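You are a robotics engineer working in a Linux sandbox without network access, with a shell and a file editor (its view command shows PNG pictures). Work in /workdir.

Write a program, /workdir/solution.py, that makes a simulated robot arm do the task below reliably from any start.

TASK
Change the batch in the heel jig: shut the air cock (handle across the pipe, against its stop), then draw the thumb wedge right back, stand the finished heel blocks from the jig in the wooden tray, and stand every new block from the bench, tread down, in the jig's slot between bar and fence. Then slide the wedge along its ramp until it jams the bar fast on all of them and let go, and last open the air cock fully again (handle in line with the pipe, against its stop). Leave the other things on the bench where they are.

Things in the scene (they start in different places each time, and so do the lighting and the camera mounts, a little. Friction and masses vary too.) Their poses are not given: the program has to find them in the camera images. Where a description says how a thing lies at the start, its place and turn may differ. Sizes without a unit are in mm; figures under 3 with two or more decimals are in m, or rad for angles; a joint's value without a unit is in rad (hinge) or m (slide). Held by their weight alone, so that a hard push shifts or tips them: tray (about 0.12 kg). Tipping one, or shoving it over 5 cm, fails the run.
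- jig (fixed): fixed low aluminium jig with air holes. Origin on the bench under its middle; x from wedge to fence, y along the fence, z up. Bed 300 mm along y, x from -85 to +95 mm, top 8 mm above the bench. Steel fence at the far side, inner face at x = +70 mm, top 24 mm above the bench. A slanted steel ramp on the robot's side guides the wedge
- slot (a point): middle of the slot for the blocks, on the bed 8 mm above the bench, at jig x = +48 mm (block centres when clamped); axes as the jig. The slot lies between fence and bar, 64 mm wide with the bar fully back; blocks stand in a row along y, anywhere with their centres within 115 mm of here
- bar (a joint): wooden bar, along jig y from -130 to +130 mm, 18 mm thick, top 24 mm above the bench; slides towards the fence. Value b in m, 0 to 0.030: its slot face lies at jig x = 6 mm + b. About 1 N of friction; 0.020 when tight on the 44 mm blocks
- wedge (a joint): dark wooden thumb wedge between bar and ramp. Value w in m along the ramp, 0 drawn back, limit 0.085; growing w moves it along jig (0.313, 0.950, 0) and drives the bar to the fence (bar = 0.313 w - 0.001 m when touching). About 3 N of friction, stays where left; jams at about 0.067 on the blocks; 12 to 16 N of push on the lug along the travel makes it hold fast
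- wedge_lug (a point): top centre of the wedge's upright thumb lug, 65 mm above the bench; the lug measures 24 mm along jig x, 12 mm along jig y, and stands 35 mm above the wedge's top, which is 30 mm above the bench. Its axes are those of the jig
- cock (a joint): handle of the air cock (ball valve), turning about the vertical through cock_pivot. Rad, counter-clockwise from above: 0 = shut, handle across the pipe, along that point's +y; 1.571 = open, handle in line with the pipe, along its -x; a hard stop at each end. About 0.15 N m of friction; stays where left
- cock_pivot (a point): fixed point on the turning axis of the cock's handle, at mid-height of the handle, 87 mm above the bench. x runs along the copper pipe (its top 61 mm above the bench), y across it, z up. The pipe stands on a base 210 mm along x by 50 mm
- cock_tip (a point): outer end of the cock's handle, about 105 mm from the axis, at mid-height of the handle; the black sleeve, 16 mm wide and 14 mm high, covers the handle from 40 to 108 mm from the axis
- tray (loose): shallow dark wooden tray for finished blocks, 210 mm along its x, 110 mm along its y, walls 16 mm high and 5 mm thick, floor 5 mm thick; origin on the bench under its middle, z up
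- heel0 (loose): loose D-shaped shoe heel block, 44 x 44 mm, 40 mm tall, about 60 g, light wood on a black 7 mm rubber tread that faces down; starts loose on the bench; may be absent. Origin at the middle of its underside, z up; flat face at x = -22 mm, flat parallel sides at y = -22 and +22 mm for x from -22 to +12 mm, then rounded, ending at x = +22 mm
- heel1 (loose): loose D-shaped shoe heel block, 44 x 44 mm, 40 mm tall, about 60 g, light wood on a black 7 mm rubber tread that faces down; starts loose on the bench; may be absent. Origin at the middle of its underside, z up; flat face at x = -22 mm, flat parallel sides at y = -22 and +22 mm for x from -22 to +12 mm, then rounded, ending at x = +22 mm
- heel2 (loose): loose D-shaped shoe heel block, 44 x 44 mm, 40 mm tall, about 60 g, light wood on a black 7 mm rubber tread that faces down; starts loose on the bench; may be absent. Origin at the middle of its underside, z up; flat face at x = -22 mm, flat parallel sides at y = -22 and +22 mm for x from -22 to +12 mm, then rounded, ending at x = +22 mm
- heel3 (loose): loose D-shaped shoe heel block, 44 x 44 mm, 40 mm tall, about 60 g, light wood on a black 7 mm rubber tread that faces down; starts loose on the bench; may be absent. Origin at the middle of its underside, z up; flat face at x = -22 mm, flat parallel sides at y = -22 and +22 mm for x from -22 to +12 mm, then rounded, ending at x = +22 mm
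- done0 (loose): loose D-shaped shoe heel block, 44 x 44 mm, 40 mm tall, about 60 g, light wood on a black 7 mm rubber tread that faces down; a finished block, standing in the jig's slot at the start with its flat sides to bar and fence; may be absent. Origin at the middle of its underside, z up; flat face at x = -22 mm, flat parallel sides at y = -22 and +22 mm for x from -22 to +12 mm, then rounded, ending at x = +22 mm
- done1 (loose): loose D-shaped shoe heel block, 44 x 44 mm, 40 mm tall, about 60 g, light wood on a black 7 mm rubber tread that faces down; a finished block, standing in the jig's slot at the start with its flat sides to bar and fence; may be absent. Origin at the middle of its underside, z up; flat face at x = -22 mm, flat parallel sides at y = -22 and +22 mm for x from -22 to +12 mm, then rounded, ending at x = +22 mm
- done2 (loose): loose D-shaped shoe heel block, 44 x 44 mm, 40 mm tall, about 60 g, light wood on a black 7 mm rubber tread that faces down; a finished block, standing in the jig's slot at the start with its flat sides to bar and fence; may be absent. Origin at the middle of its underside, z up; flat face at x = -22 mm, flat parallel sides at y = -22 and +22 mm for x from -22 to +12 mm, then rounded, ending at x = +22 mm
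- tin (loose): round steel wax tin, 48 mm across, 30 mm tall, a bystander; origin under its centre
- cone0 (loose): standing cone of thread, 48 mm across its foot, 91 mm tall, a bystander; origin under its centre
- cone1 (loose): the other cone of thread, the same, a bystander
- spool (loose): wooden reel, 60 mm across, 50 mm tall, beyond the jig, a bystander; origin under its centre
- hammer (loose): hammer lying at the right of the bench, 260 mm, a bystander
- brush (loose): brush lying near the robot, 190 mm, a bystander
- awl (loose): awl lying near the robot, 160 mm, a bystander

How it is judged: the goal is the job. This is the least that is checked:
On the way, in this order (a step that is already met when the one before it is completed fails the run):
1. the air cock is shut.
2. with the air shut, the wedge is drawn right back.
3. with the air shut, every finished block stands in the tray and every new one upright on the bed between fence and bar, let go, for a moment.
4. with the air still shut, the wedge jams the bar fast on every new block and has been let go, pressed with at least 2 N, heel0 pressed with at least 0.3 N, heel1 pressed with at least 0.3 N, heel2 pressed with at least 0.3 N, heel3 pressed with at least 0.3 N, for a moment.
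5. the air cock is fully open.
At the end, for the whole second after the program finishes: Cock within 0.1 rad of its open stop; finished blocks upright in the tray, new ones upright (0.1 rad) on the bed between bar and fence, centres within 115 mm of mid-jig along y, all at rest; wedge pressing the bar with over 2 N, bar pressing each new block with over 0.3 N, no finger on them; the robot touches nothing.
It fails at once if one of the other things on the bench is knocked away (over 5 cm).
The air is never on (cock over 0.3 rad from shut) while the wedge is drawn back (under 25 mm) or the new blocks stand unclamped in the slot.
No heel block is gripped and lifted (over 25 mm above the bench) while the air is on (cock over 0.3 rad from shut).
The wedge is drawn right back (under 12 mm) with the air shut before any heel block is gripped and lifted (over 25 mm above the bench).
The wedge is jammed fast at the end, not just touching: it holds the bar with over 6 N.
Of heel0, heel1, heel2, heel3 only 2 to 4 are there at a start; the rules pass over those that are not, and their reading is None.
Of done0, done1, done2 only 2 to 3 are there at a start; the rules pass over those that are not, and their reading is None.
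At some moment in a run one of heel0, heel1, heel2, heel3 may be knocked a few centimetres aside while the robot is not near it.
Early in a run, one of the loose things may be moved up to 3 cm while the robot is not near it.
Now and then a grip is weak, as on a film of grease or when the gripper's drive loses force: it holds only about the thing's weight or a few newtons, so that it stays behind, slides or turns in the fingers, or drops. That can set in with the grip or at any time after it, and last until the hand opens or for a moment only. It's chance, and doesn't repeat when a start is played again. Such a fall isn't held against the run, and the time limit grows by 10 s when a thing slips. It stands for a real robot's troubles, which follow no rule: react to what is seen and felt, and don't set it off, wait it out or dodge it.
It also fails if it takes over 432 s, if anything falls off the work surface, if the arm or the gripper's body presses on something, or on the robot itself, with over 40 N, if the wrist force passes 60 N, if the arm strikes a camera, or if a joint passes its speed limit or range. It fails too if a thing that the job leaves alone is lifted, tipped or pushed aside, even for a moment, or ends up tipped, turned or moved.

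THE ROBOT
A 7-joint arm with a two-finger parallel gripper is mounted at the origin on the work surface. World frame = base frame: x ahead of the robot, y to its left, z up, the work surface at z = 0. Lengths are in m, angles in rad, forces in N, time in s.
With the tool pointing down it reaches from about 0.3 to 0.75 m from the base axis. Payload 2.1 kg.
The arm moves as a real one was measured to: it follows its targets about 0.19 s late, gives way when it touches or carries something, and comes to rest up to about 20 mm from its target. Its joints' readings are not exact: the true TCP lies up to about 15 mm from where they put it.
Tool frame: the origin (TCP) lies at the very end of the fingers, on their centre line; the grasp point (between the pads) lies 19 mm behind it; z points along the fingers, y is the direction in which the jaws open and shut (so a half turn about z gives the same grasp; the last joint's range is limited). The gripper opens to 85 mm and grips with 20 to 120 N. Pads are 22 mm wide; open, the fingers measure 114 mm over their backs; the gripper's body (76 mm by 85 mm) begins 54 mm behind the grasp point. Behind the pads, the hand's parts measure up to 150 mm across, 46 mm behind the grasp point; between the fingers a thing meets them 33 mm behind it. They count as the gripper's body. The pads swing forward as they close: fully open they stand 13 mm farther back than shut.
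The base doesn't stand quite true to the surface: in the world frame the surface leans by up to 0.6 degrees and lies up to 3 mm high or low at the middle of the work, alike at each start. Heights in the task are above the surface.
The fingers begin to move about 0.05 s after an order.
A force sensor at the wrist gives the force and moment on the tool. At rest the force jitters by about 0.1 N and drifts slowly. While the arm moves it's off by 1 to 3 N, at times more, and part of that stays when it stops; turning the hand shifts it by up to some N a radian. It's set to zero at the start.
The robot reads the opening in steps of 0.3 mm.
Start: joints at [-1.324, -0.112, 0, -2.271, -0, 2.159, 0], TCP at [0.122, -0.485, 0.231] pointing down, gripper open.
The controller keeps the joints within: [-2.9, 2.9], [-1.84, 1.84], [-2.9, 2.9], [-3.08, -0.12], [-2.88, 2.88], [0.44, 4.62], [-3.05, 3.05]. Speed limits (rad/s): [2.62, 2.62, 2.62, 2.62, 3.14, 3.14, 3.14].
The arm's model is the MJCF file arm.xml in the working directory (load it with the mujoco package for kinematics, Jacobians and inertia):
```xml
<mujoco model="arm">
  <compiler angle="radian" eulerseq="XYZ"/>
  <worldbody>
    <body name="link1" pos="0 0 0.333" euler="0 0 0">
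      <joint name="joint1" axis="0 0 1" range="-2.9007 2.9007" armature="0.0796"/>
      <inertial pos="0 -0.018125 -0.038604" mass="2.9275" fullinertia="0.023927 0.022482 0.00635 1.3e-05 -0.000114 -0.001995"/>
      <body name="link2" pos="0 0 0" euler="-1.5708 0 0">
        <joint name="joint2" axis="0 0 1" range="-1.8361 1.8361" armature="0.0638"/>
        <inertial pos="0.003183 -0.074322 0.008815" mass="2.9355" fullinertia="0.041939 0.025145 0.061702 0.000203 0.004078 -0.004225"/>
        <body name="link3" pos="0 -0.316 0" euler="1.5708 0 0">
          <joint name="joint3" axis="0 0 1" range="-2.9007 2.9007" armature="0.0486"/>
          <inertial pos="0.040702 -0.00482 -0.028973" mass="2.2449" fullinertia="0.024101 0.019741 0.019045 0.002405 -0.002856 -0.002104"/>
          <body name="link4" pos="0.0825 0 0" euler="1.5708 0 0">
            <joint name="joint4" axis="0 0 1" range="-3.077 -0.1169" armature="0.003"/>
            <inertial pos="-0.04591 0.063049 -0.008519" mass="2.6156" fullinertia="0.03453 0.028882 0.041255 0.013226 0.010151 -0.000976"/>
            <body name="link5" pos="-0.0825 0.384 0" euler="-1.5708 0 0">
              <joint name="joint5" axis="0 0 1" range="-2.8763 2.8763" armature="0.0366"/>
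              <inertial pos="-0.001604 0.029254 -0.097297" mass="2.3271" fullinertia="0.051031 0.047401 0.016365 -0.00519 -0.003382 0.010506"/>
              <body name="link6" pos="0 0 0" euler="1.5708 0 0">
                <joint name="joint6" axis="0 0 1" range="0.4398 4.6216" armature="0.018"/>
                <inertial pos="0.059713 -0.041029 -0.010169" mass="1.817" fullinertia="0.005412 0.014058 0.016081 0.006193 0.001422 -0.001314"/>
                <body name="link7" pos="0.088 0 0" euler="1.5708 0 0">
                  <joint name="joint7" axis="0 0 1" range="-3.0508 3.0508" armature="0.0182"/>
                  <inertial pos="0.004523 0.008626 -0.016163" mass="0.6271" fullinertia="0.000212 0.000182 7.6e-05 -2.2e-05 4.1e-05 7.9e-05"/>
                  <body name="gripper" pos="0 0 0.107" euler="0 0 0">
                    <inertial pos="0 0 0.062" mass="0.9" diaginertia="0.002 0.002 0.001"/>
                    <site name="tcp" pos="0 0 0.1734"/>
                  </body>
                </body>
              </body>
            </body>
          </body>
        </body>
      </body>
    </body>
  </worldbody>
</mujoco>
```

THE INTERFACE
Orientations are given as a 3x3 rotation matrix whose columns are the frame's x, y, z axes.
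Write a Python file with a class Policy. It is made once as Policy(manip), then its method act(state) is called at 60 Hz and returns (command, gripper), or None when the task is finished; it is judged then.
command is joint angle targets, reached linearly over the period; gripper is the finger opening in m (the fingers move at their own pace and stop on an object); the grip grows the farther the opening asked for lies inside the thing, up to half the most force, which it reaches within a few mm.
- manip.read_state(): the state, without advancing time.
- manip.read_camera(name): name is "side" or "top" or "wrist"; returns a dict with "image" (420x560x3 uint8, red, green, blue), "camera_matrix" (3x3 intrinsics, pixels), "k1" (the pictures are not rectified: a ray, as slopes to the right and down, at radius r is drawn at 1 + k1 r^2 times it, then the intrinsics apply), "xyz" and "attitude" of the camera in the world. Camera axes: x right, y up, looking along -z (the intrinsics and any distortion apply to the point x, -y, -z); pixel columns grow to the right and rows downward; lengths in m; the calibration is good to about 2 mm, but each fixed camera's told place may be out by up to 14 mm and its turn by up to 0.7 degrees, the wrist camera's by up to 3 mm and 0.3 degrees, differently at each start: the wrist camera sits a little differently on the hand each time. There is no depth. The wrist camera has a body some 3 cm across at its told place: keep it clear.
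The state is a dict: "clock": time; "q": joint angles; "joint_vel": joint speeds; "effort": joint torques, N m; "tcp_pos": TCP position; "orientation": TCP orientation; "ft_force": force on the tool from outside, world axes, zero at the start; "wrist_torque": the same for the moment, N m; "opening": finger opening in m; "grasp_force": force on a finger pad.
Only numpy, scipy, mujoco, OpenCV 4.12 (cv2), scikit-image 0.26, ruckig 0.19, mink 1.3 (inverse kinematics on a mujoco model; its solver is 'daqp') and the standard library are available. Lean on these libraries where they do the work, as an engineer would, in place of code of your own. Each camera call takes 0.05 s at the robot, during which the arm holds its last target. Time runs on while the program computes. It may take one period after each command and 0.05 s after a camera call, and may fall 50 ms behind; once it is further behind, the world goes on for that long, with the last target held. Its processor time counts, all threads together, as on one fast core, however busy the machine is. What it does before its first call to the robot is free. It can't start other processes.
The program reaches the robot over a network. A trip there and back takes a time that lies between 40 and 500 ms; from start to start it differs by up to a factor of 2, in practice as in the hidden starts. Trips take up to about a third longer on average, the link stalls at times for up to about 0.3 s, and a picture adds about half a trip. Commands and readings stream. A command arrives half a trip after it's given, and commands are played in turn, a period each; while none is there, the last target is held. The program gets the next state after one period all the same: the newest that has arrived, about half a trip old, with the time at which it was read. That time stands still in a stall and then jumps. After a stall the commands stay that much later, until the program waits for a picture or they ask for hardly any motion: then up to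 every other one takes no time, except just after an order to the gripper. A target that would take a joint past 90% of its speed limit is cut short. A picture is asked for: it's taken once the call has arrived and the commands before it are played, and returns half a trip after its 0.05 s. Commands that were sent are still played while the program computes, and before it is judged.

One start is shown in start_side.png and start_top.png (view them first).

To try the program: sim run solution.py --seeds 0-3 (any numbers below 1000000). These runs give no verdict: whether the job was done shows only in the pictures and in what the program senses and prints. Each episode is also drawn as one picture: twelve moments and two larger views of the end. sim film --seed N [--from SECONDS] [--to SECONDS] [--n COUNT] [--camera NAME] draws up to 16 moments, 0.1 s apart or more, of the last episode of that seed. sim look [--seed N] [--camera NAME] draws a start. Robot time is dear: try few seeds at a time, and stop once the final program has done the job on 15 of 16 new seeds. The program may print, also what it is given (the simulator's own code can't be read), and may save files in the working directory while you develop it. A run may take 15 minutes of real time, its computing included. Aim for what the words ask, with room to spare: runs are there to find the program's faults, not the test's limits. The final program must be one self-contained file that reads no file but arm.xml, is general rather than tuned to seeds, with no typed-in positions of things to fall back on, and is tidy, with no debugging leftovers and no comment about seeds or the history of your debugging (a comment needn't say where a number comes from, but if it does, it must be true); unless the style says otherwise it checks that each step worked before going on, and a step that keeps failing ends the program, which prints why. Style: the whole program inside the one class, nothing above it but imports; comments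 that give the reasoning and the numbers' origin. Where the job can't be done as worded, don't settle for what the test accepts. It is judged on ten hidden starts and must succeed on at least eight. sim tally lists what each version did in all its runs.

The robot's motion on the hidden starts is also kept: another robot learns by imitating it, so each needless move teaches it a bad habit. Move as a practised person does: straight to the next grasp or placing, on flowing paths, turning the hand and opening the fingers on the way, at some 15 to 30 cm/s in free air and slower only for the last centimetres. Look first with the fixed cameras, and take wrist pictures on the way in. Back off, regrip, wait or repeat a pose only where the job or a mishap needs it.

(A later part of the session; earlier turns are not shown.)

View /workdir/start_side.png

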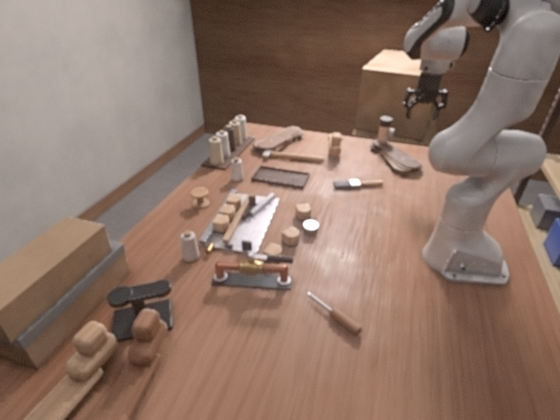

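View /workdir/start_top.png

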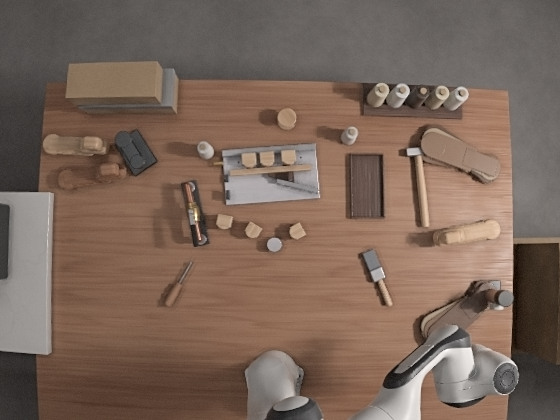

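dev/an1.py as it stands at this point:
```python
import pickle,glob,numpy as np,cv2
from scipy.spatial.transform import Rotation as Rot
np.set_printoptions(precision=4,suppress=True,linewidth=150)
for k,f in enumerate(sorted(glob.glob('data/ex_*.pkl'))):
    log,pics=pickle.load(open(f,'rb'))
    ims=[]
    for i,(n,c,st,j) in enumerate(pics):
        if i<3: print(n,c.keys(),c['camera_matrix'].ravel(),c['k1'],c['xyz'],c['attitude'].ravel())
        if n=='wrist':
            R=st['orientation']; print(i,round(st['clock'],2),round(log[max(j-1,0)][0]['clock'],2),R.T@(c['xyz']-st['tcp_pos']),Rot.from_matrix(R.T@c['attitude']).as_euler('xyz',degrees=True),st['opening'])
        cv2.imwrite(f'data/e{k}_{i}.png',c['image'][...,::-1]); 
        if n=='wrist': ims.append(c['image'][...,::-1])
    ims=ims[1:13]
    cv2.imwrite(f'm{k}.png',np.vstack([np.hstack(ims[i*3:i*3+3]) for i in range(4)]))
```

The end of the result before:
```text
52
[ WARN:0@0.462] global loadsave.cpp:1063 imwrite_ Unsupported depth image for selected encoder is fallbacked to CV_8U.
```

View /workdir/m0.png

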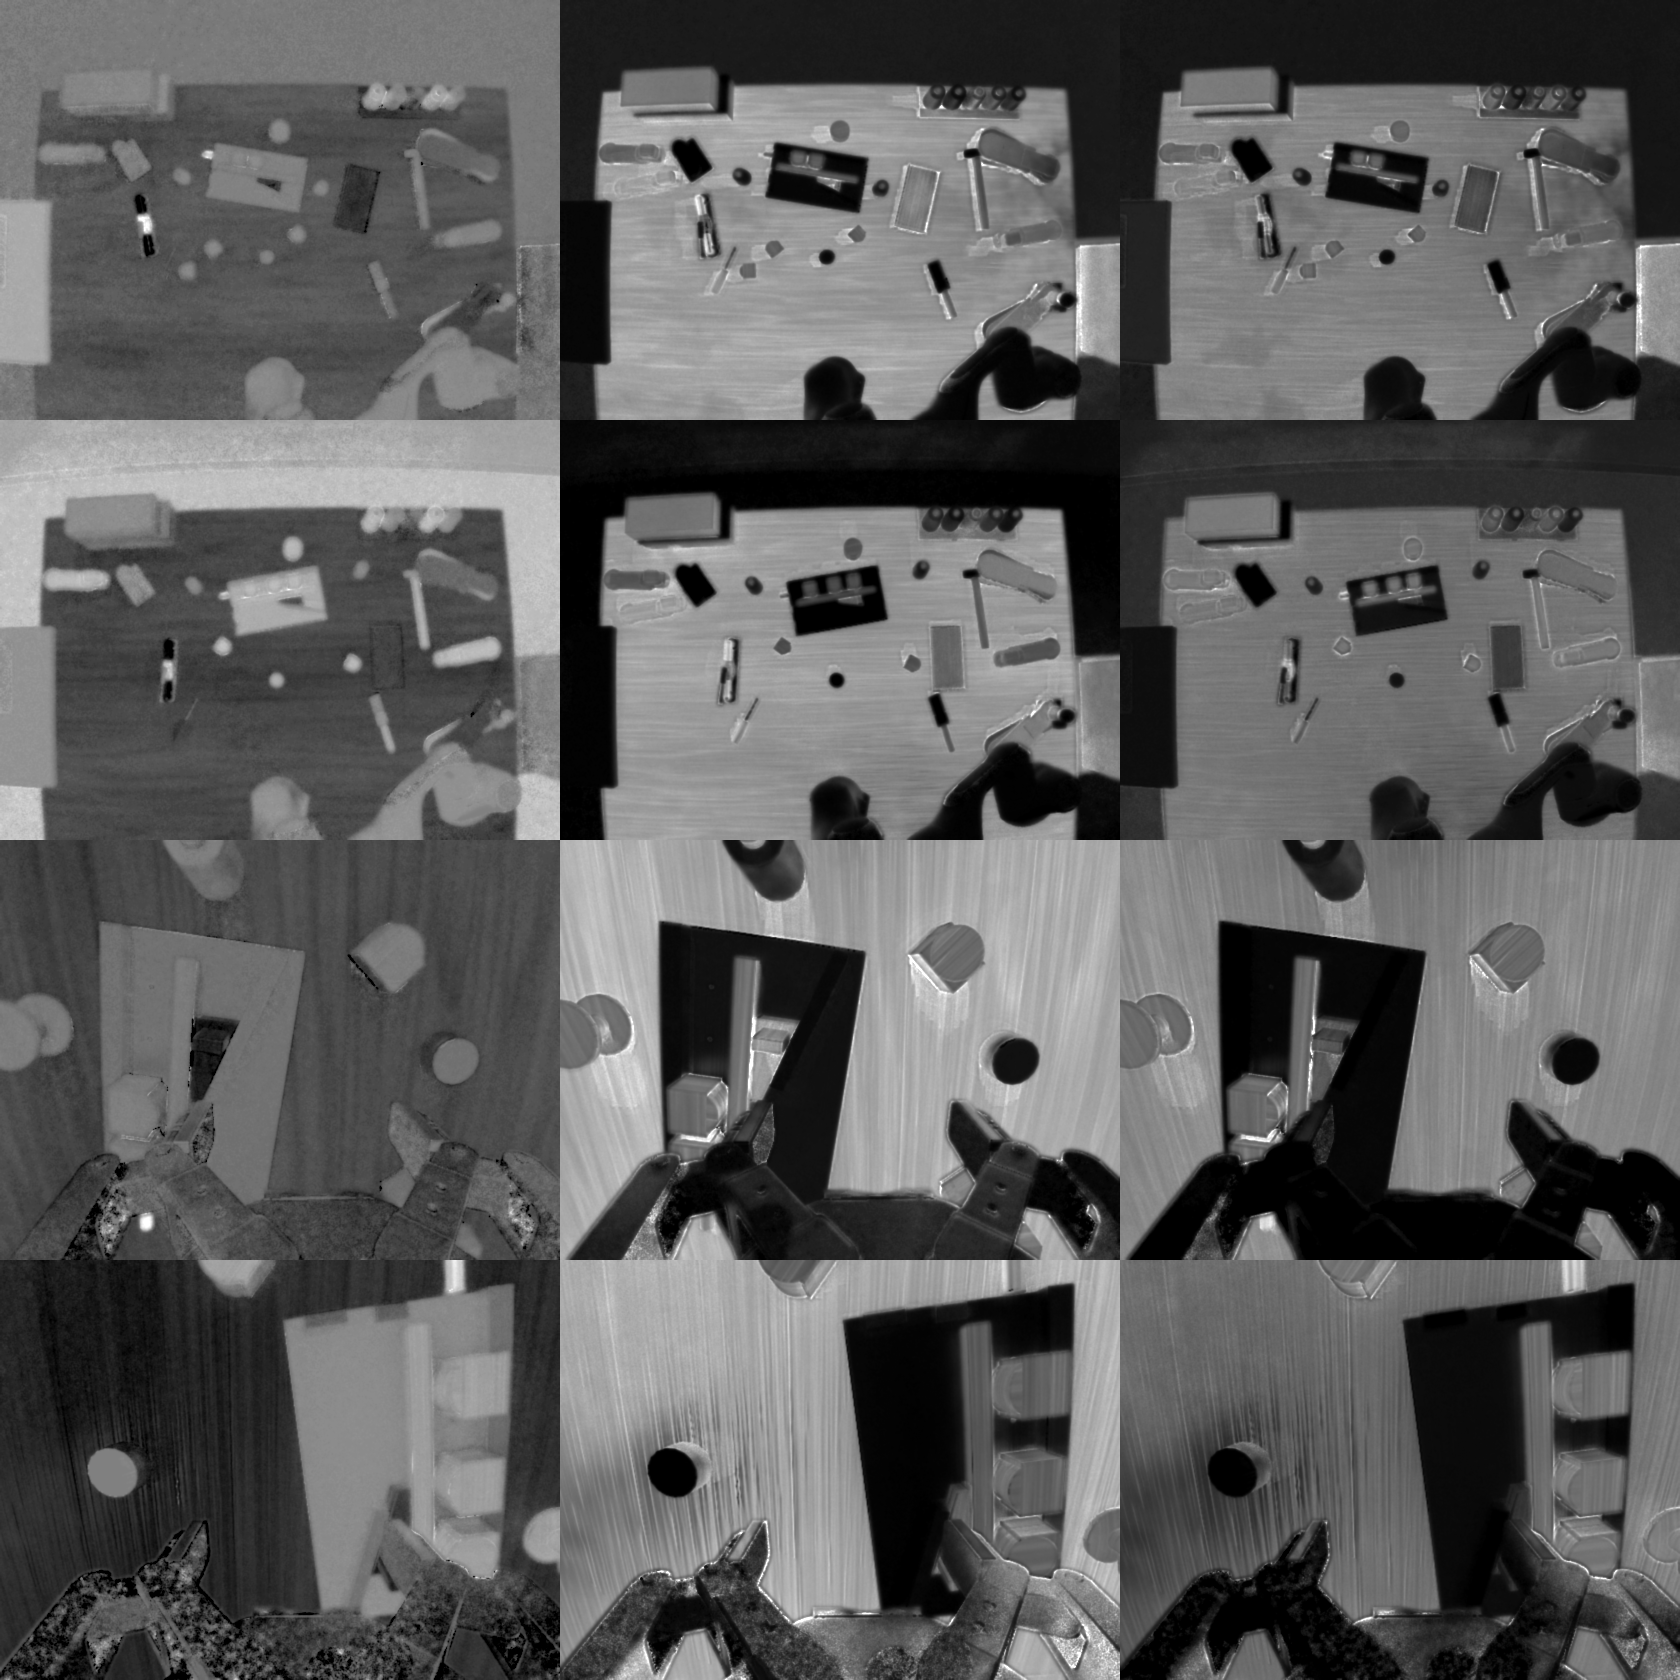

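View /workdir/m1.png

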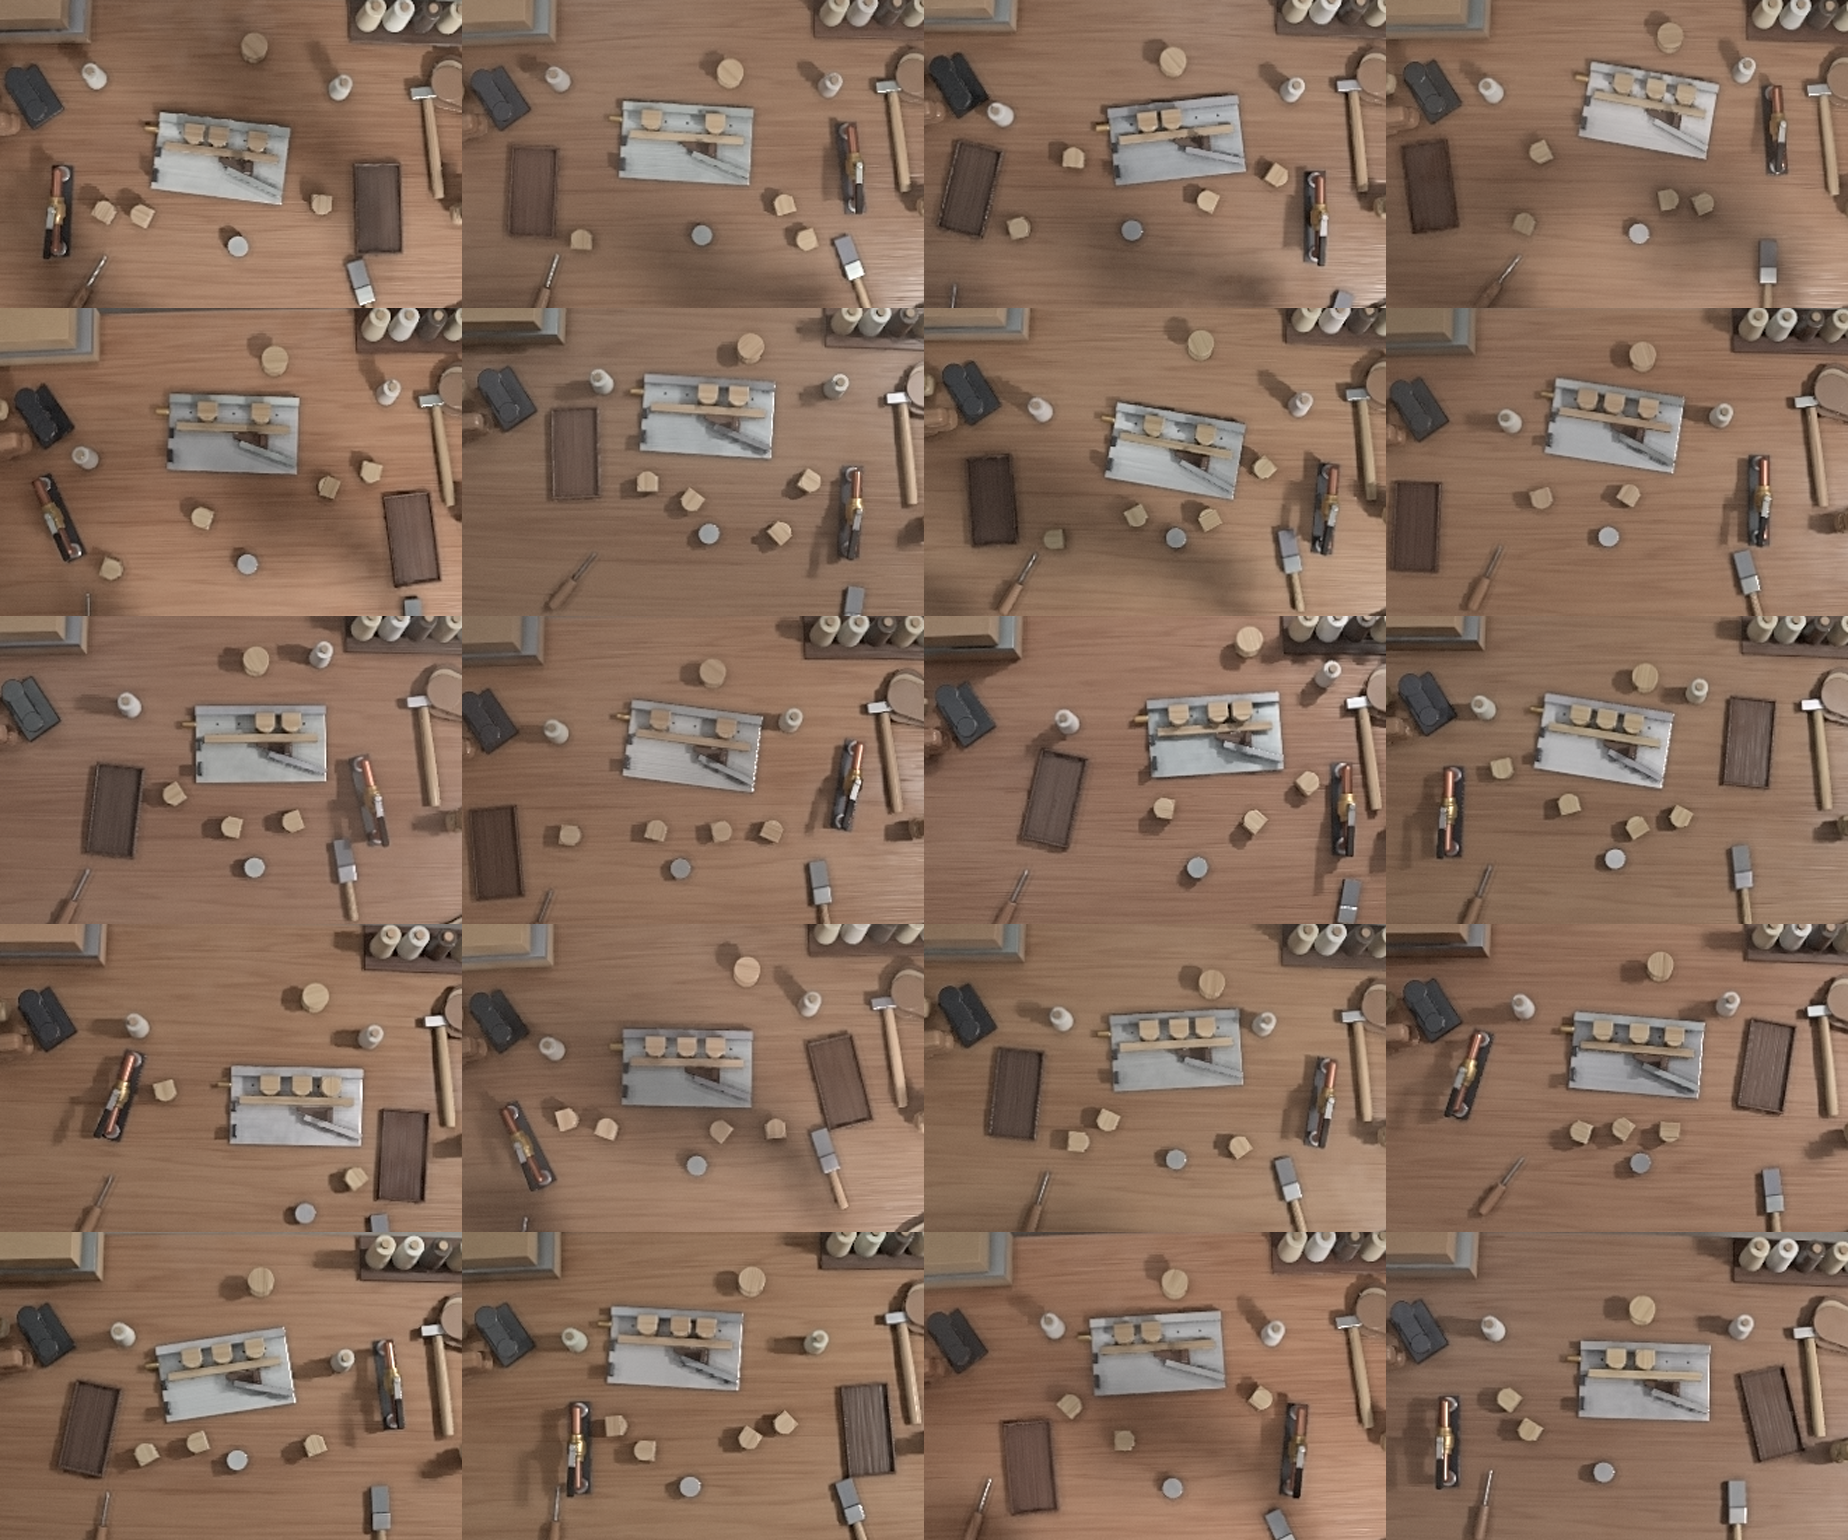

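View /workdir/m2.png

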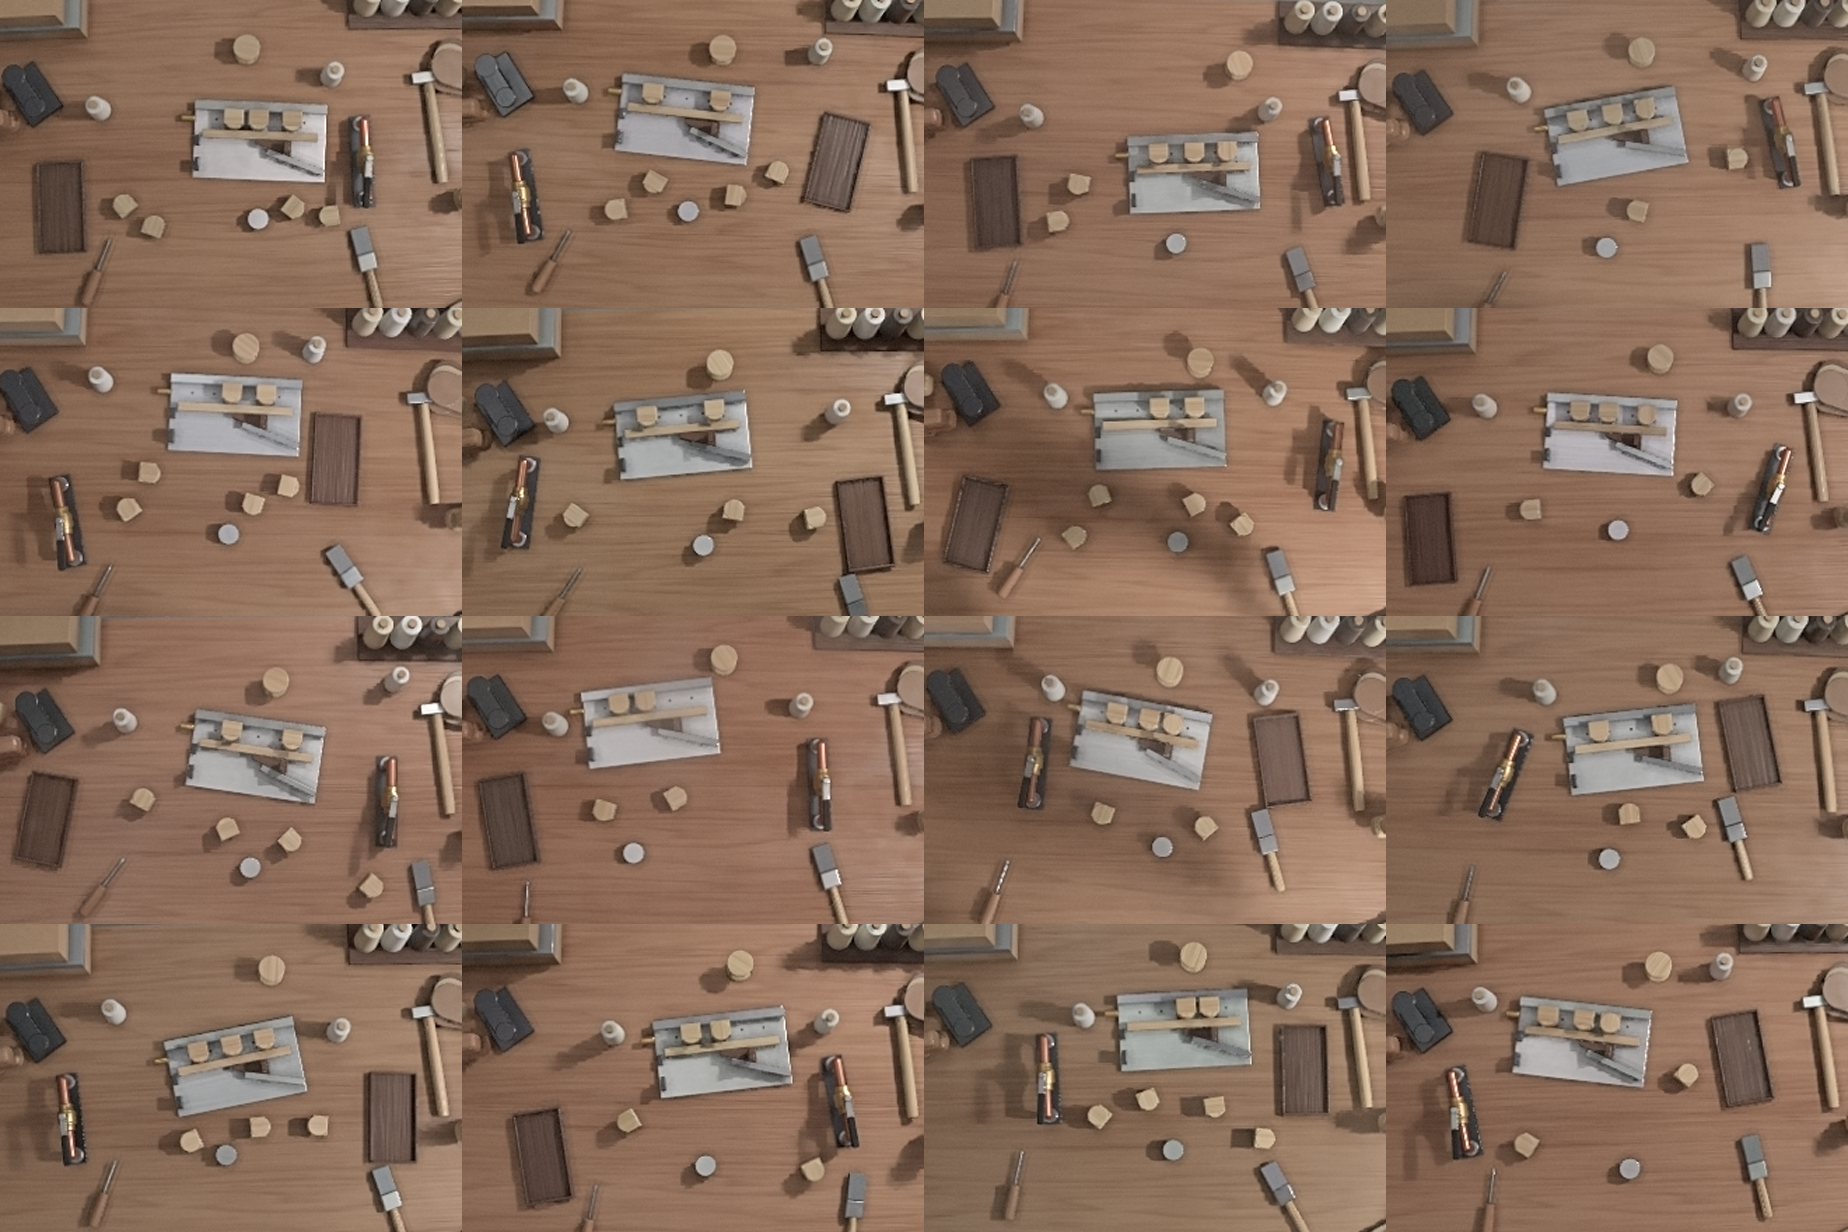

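```bash
cd /workdir; cat > dev/an4.py <<'EOF'
import pickle,glob,numpy as np,sys,mujoco
from scipy.signal import savgol_filter
from scipy.optimize import least_squares
np.set_printoptions(precision=3,suppress=True,linewidth=170)
m=mujoco.MjModel.from_xml_path('arm.xml'); d=mujoco.MjData(m)
V=[];E=[];G=[];A=[]
for f in sorted(glob.glob(sys.argv[1])):
    log=pickle.load(open(f,'rb'))[0]
    t=np.array([l[0]['clock'] for l in log]); t,u=np.unique(t,return_index=True); log=[log[i] for i in u]
    tt=np.arange(t[0],t[-1],1/60); I=lambda k:np.array([np.interp(tt,t,c) for c in np.array([l[0][k] for l in log]).T]).T
    q,v,ef=I('q'),I('joint_vel'),I('effort'); a=savgol_filter(v,9,2,deriv=1,delta=1/60,axis=0); v=savgol_filter(v,9,2,axis=0);ef=savgol_filter(ef,9,2,axis=0)
    for i in range(len(tt)):
        d.qpos[:]=q[i]; d.qvel[:]=0; mujoco.mj_forward(m,d); g=d.qfrc_bias.copy()
        d.qvel[:]=v[i]; mujoco.mj_forward(m,d); M=np.zeros(7); mujoco.mj_mulM(m,d,M,a[i].copy())
        E.append(ef[i]-d.qfrc_bias-M); G.append(g); V.append(v[i]);A.append(M)
V,E,G,A=map(np.array,(V,E,G,A))
for j in range(7):
    k=np.abs(V[:,j])>0.015
    if k.sum()<30: continue
    s=np.sign(V[k,j]); g=G[k,j]
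    for X in (np.c_[s*0+1,s,V[k,j]],np.c_[s*0+1,s,V[k,j],g,np.abs(g)*s,A[k,j]]):
        r=least_squares(lambda x:X@x-E[k,j],np.zeros(X.shape[1]),loss='soft_l1',f_scale=.05); print(j,k.sum(),r.x,np.median(np.abs(r.fun)).round(3))
EOF
python dev/an4.py 'data/ex_*.pkl'
cat > dev/geo.py <<'EOF'
import pickle,glob,numpy as np,cv2
from scipy.optimize import least_squares
from scipy.spatial.transform import Rotation as Rot
np.set_printoptions(precision=4,suppress=True,linewidth=170)
D=[pickle.load(open(f,'rb'))[1] for f in sorted(glob.glob('data/ex_*.pkl'))]
def proj(c,P):
    X=(P-c['xyz'])@c['attitude']*[1,-1,-1]; s=X[...,:2]/X[...,2:]; s=s*(1+c['k1']*(s**2).sum(-1,keepdims=True)); K=c['camera_matrix']; return s*K[0,0]+K[:2,2]
def ray(c,uv):
    K=c['camera_matrix']; d=(np.array(uv,float)-K[:2,2])/K[0,0]; s=d.copy()
    for i in range(8): s=d/(1+c['k1']*(s**2).sum(-1,keepdims=True))
    return np.r_[s[0],-s[1],-1]@c['attitude'].T
def back(c,uv,z): r=ray(c,uv); return c['xyz']+r*(z-c['xyz'][2])/r[2]
def ortho(c,o,yaw,z,hx,hy,res=0.00025):
    X,Y=np.meshgrid(np.arange(hx,-hx,-res),np.arange(hy,-hy,-res),indexing='ij'); P=np.stack([X,Y,0*X+z],-1)@Rot.from_euler('z',yaw).as_matrix().T+o
    uv=proj(c,P).astype(np.float32); im=cv2.remap(c['image'][...,::-1].copy(),uv[...,0],uv[...,1],cv2.INTER_CUBIC)
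    for x in np.arange(-.2,.2,.02):
        r=int(round((hx-x)/res)); cv2.line(im,(0,r),(2000,r),(0,255,0),1); cv2.putText(im,'%d'%round(x*1000),(0,r),0,.5,(0,0,255))
        r=int(round((hy-x)/res)); cv2.line(im,(r,0),(r,2000),(0,255,0),1); cv2.putText(im,'%d'%round(x*1000),(r,15),0,.5,(0,0,255))
    return im
if __name__=='__main__':
    z=lambda x,y,x0,y0:((x+.5)/3-.5+x0,(y+.5)/3-.5+y0)
    c=D[0][6][1]; print(back(c,z(734,157,60,60),.008),back(c,z(118,66,60,60),.024),back(c,z(274,260,60,60),.008),back(c,z(269,417,60,60),.008))
    c=D[1][7][1]; print(back(c,z(911-840,181,260,0),.008),back(c,z(1601-840,71,260,0),.024),back(c,z(1419-840,482,260,0),.008))
    c=D[1][6][1]; print(back(c,z(1511-840,850-840,20,0),.008),back(c,z(891-840,974-840,20,0),.024),back(c,z(1102-840,1132-840,20,0),.008),back(c,z(1250-840,1591-840,20,0),.008))
    c=D[1][9][1]; print([back(c,z(x,y-840,150,100),h) for x,y,h in [(75,1102,.008),(685,1120,.008),(390,1280,.096)]])
    # tin seen from many poses
    for k,obs in enumerate([{3:(499,158),4:(307,96),5:(317,88),6:(455,220),7:(124,188),10:(136,153),11:(428,172)},{3:(484,150),4:(287,88),5:(290,77),6:(465,198),7:(112,212),10:(112,131),11:(400,177)}]):
        for i,uv in obs.items(): print(k,i,back(D[k][i][1],uv,.03))
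        r=least_squares(lambda p:np.concatenate([proj(D[k][i][1],p)-uv for i,uv in obs.items()]),[.4,0,0]); print(r.x,r.fun)
EOF
python dev/geo.py
```

```text
0 1752 [-0.448  0.939 -0.424] 0.04
0 1752 [-0.448  0.939 -0.424 -0.031 -0.    -0.033] 0.035
1 2182 [-1.831  1.086  0.645] 0.094
1 2182 [-0.877  0.503  0.74   0.032  0.019 -0.004] 0.049
2 54 [0.069 0.707 0.746] 0.027
2 54 [ 0.469  0.894 -1.785 -5.704  0.429 -0.635] 0.028
3 1979 [ 0.736  0.965 -0.431] 0.074
3 1979 [-1.296  0.739 -0.29   0.096  0.009  0.06 ] 0.025
5 1237 [0.003 0.716 0.136] 0.018
5 1237 [-0.41   0.092  0.086  0.175  0.266 -0.39 ] 0.021
6 2454 [ 0.01   0.519 -0.017] 0.016
6 2454 [  0.011   0.529  -0.023   1.936 -12.341   0.647] 0.012
[ 0.5339 -0.0805  0.008 ] [ 0.7107 -0.1106  0.024 ] [ 0.6791 -0.0534  0.008 ] [ 0.688  -0.0024  0.008 ]
[0.5303 0.1219 0.008 ] [0.7068 0.1525 0.024 ] [0.6841 0.044  0.008 ]
[ 0.585  -0.1709  0.008 ] [ 0.762 -0.144  0.024] [ 0.7148 -0.0995  0.008 ] [0.6889 0.0531 0.008 ]
[array([0.5327, 0.3165, 0.008 ]), array([0.3238, 0.3278, 0.008 ]), array([0.4272, 0.3475, 0.096 ])]
0 3 [0.3932 0.0103 0.03  ]
0 4 [0.397  0.0167 0.03  ]
0 5 [0.3959 0.0175 0.03  ]
0 6 [0.394  0.0185 0.03  ]
0 7 [0.3967 0.0159 0.03  ]
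0 10 [0.3965 0.022  0.03  ]
0 11 [0.3918 0.0158 0.03  ]
[0.395  0.0178 0.0258] [ 3.0457  0.9743  0.6482 -1.5041 -0.275  -0.3828 -3.4061 -2.08    0.3392 -3.1887 -1.5805 -4.6482  1.0475  1.6214]
1 3 [ 0.3834 -0.0108  0.03  ]
1 4 [ 0.3889 -0.0064  0.03  ]
1 5 [ 0.3877 -0.0054  0.03  ]
1 6 [ 0.3875 -0.0027  0.03  ]
1 7 [ 0.3831 -0.006   0.03  ]
1 10 [ 0.3903 -0.0011  0.03  ]
1 11 [ 0.3853 -0.0059  0.03  ]
[ 0.387  -0.0046  0.0284] [ 3.5076  2.8087  1.6275 -1.5772  1.0276 -0.5531 -0.1203 -2.4093  5.0574 -1.9354 -1.228  -6.1687  1.5158  0.7542]
```

```bash
cd /workdir; cat > dev/geo2.py <<'EOF'
import sys; sys.path.insert(0,'dev'); from geo import *
def pose(c,pts):
    z=lambda x,y,x0,y0:((x+.5)/3-.5+x0,(y+.5)/3-.5+y0)
    def f(p): return np.concatenate([proj(c,np.array(P)@Rot.from_euler('z',p[3]).as_matrix().T+p[:3])-z(*uv) for P,uv in pts])
    r=least_squares(f,[.6,0,0,0]); print(r.x,r.fun); return r.x
c=D[0][6][1]; p=pose(c,[((-.085,-.15,.008),(734,157,60,60)),((.048,-.1,.008),(274,260,60,60)),((.048,-.05,.008),(269,417,60,60))])
a=[ortho(c,p[:3],p[3],h,.11,.17,.0004) for h in (.024,.03,.065)]
c=D[1][6][1]; p=pose(c,[((-.085,-.15,.008),(671,10,20,0)),((.048,-.1,.008),(262,292,20,0)),((.048,.05,.008),(410,751,20,0))])
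b=[ortho(c,p[:3],p[3],h,.11,.17,.0004) for h in (.024,.03,.065)]
cv2.imwrite('m0.png',np.vstack([np.hstack(x) for x in zip(a,b)]))
c=D[1][7][1]; p=pose(c,[((-.085,.15,.008),(71,181,260,0)),((.048,.1,.008),(579,293,260,0)),((.048,.05,.008),(579,482,260,0))])
a=[ortho(c,p[:3],p[3],h,.11,.17,.0004) for h in (.008,.024,.048)]
o=np.array([.4283,.347,0]); 
b=[ortho(D[1][i][1],o,-.054+np.pi/2,h,.11,.17,.0004) for i,h in ((9,.008),(9,.05),(8,.094))]
cv2.imwrite('m1.png',np.vstack([np.hstack(x) for x in zip(a,b)]))
EOF
python dev/geo2.py
```

View /workdir/m0.png

View /workdir/m1.png

```text
[ 0.6445  0.0527  0.0105 -0.1753] [-0.0266 -0.008   0.0784 -0.0655 -0.0531  0.0779]
[ 0.6457 -0.0069  0.0088  0.1522] [-0.6086 -0.4983  1.4785  0.036  -0.8944  0.5862]
[ 0.641  -0.0119  0.0094  0.1825] [-0.3237 -0.3087 -0.2857  1.4696  0.6412 -1.196 ]
```

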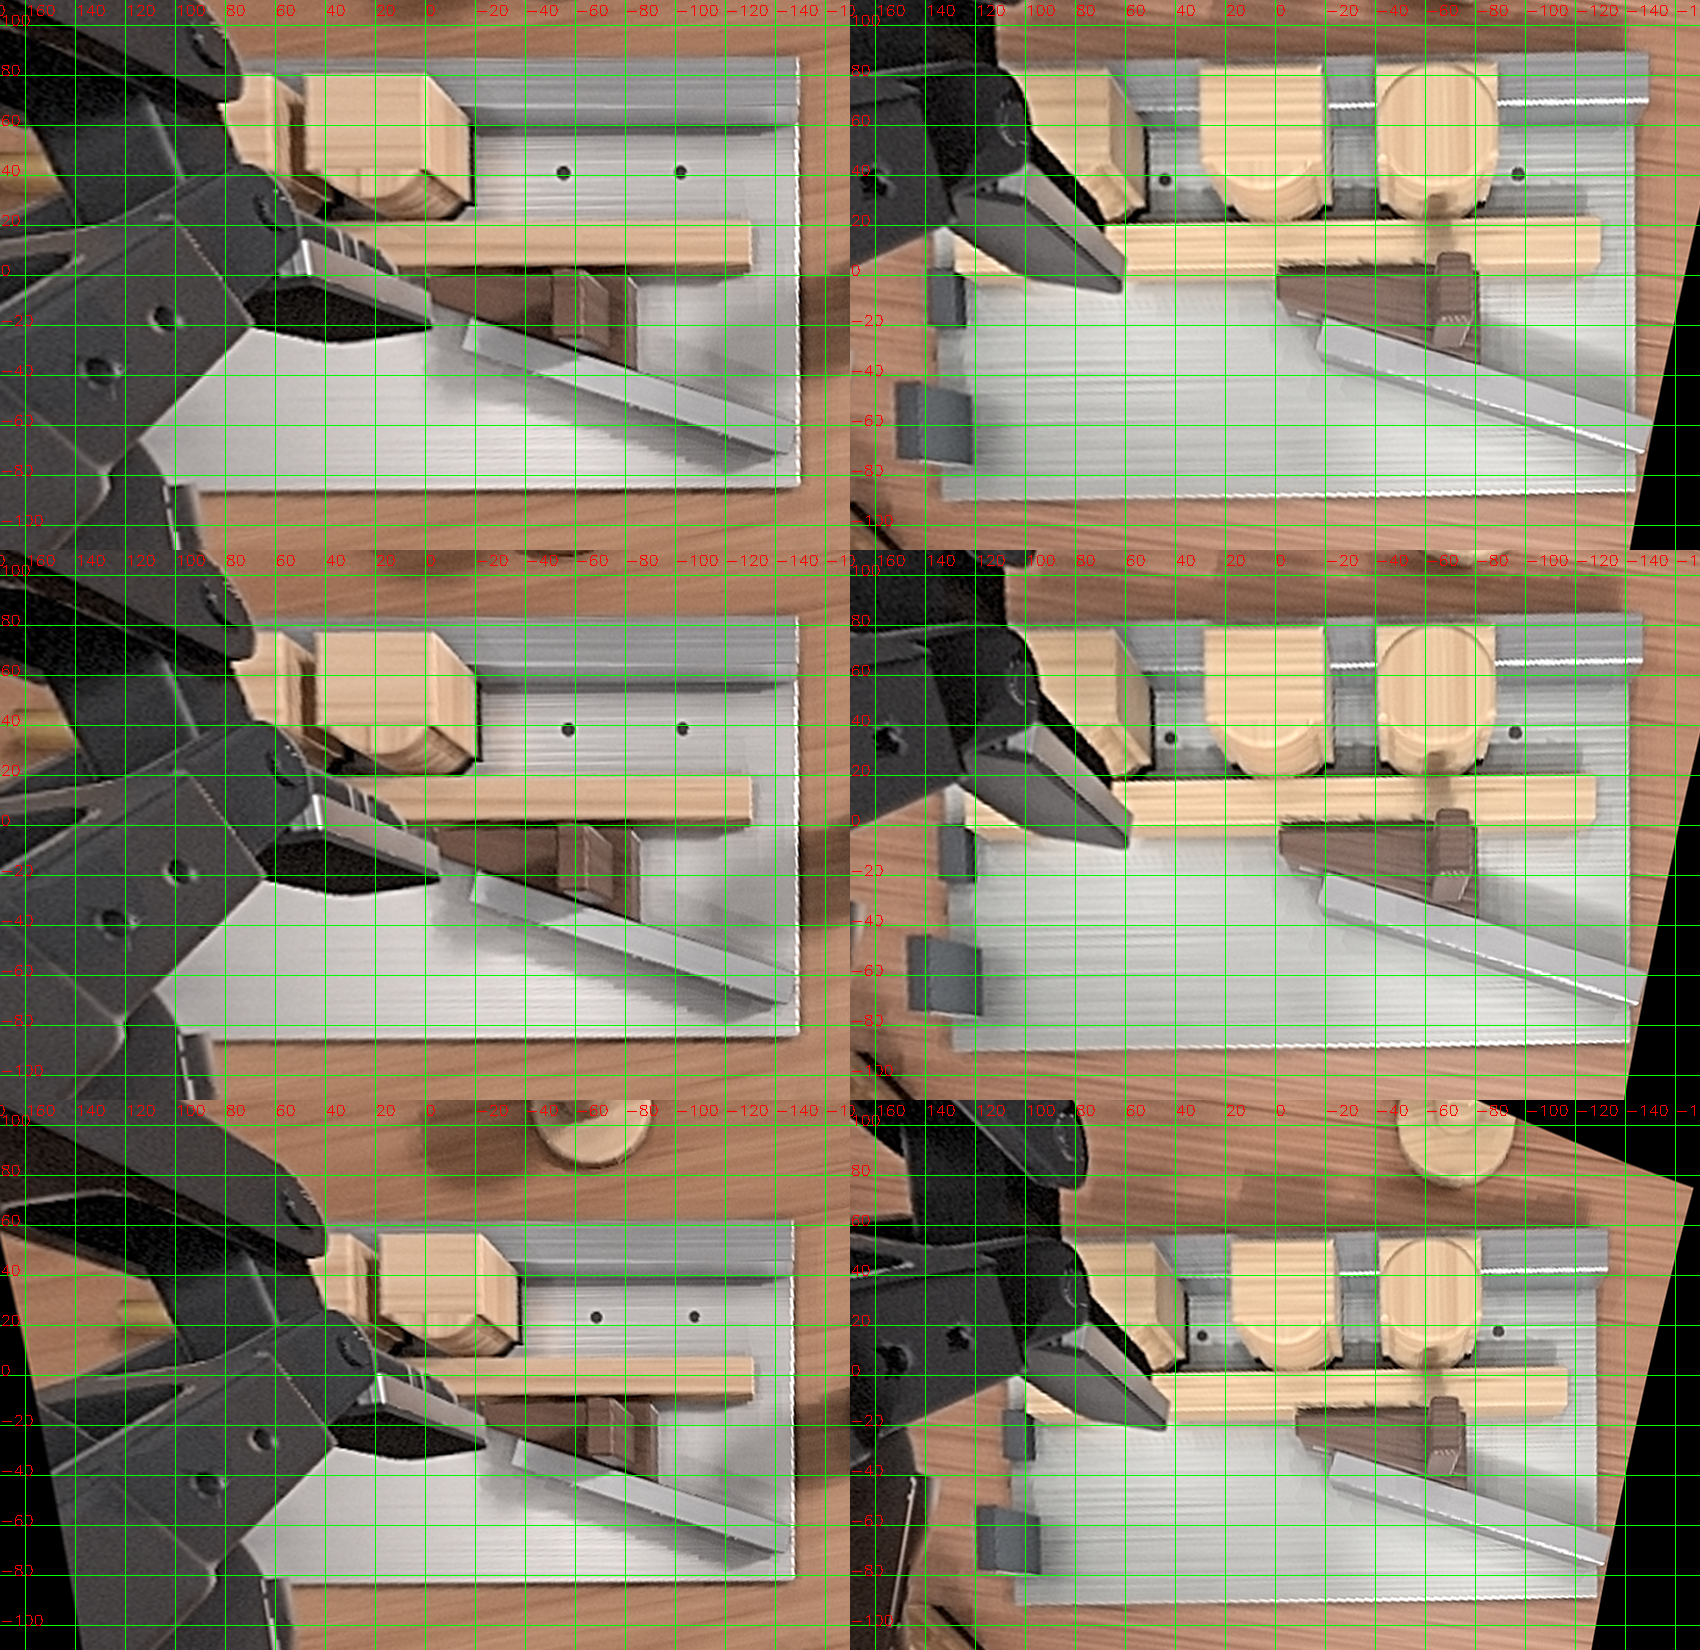

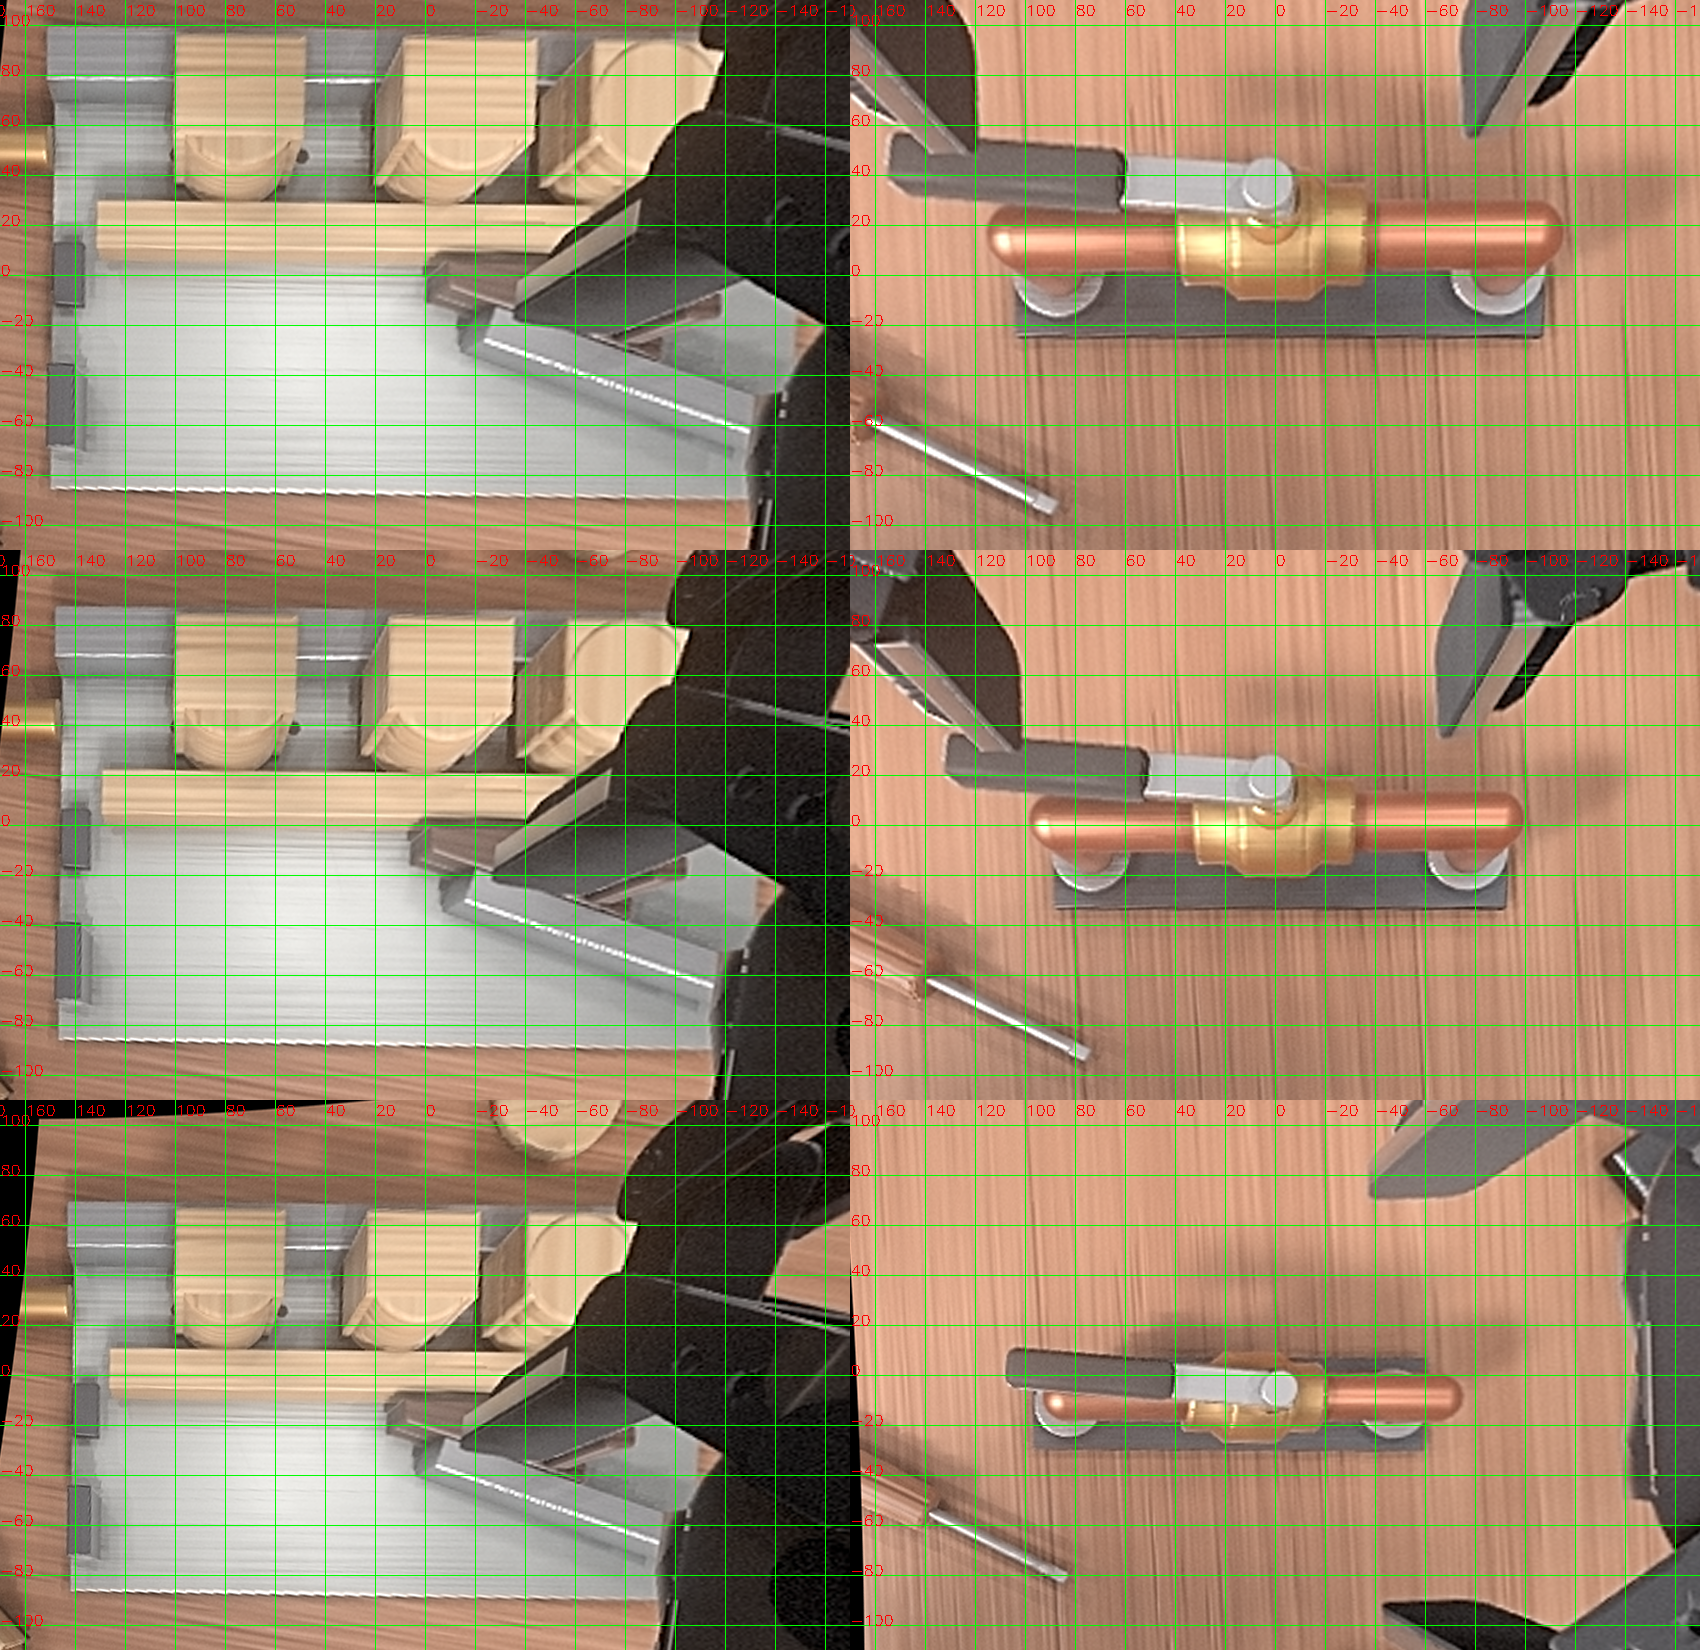

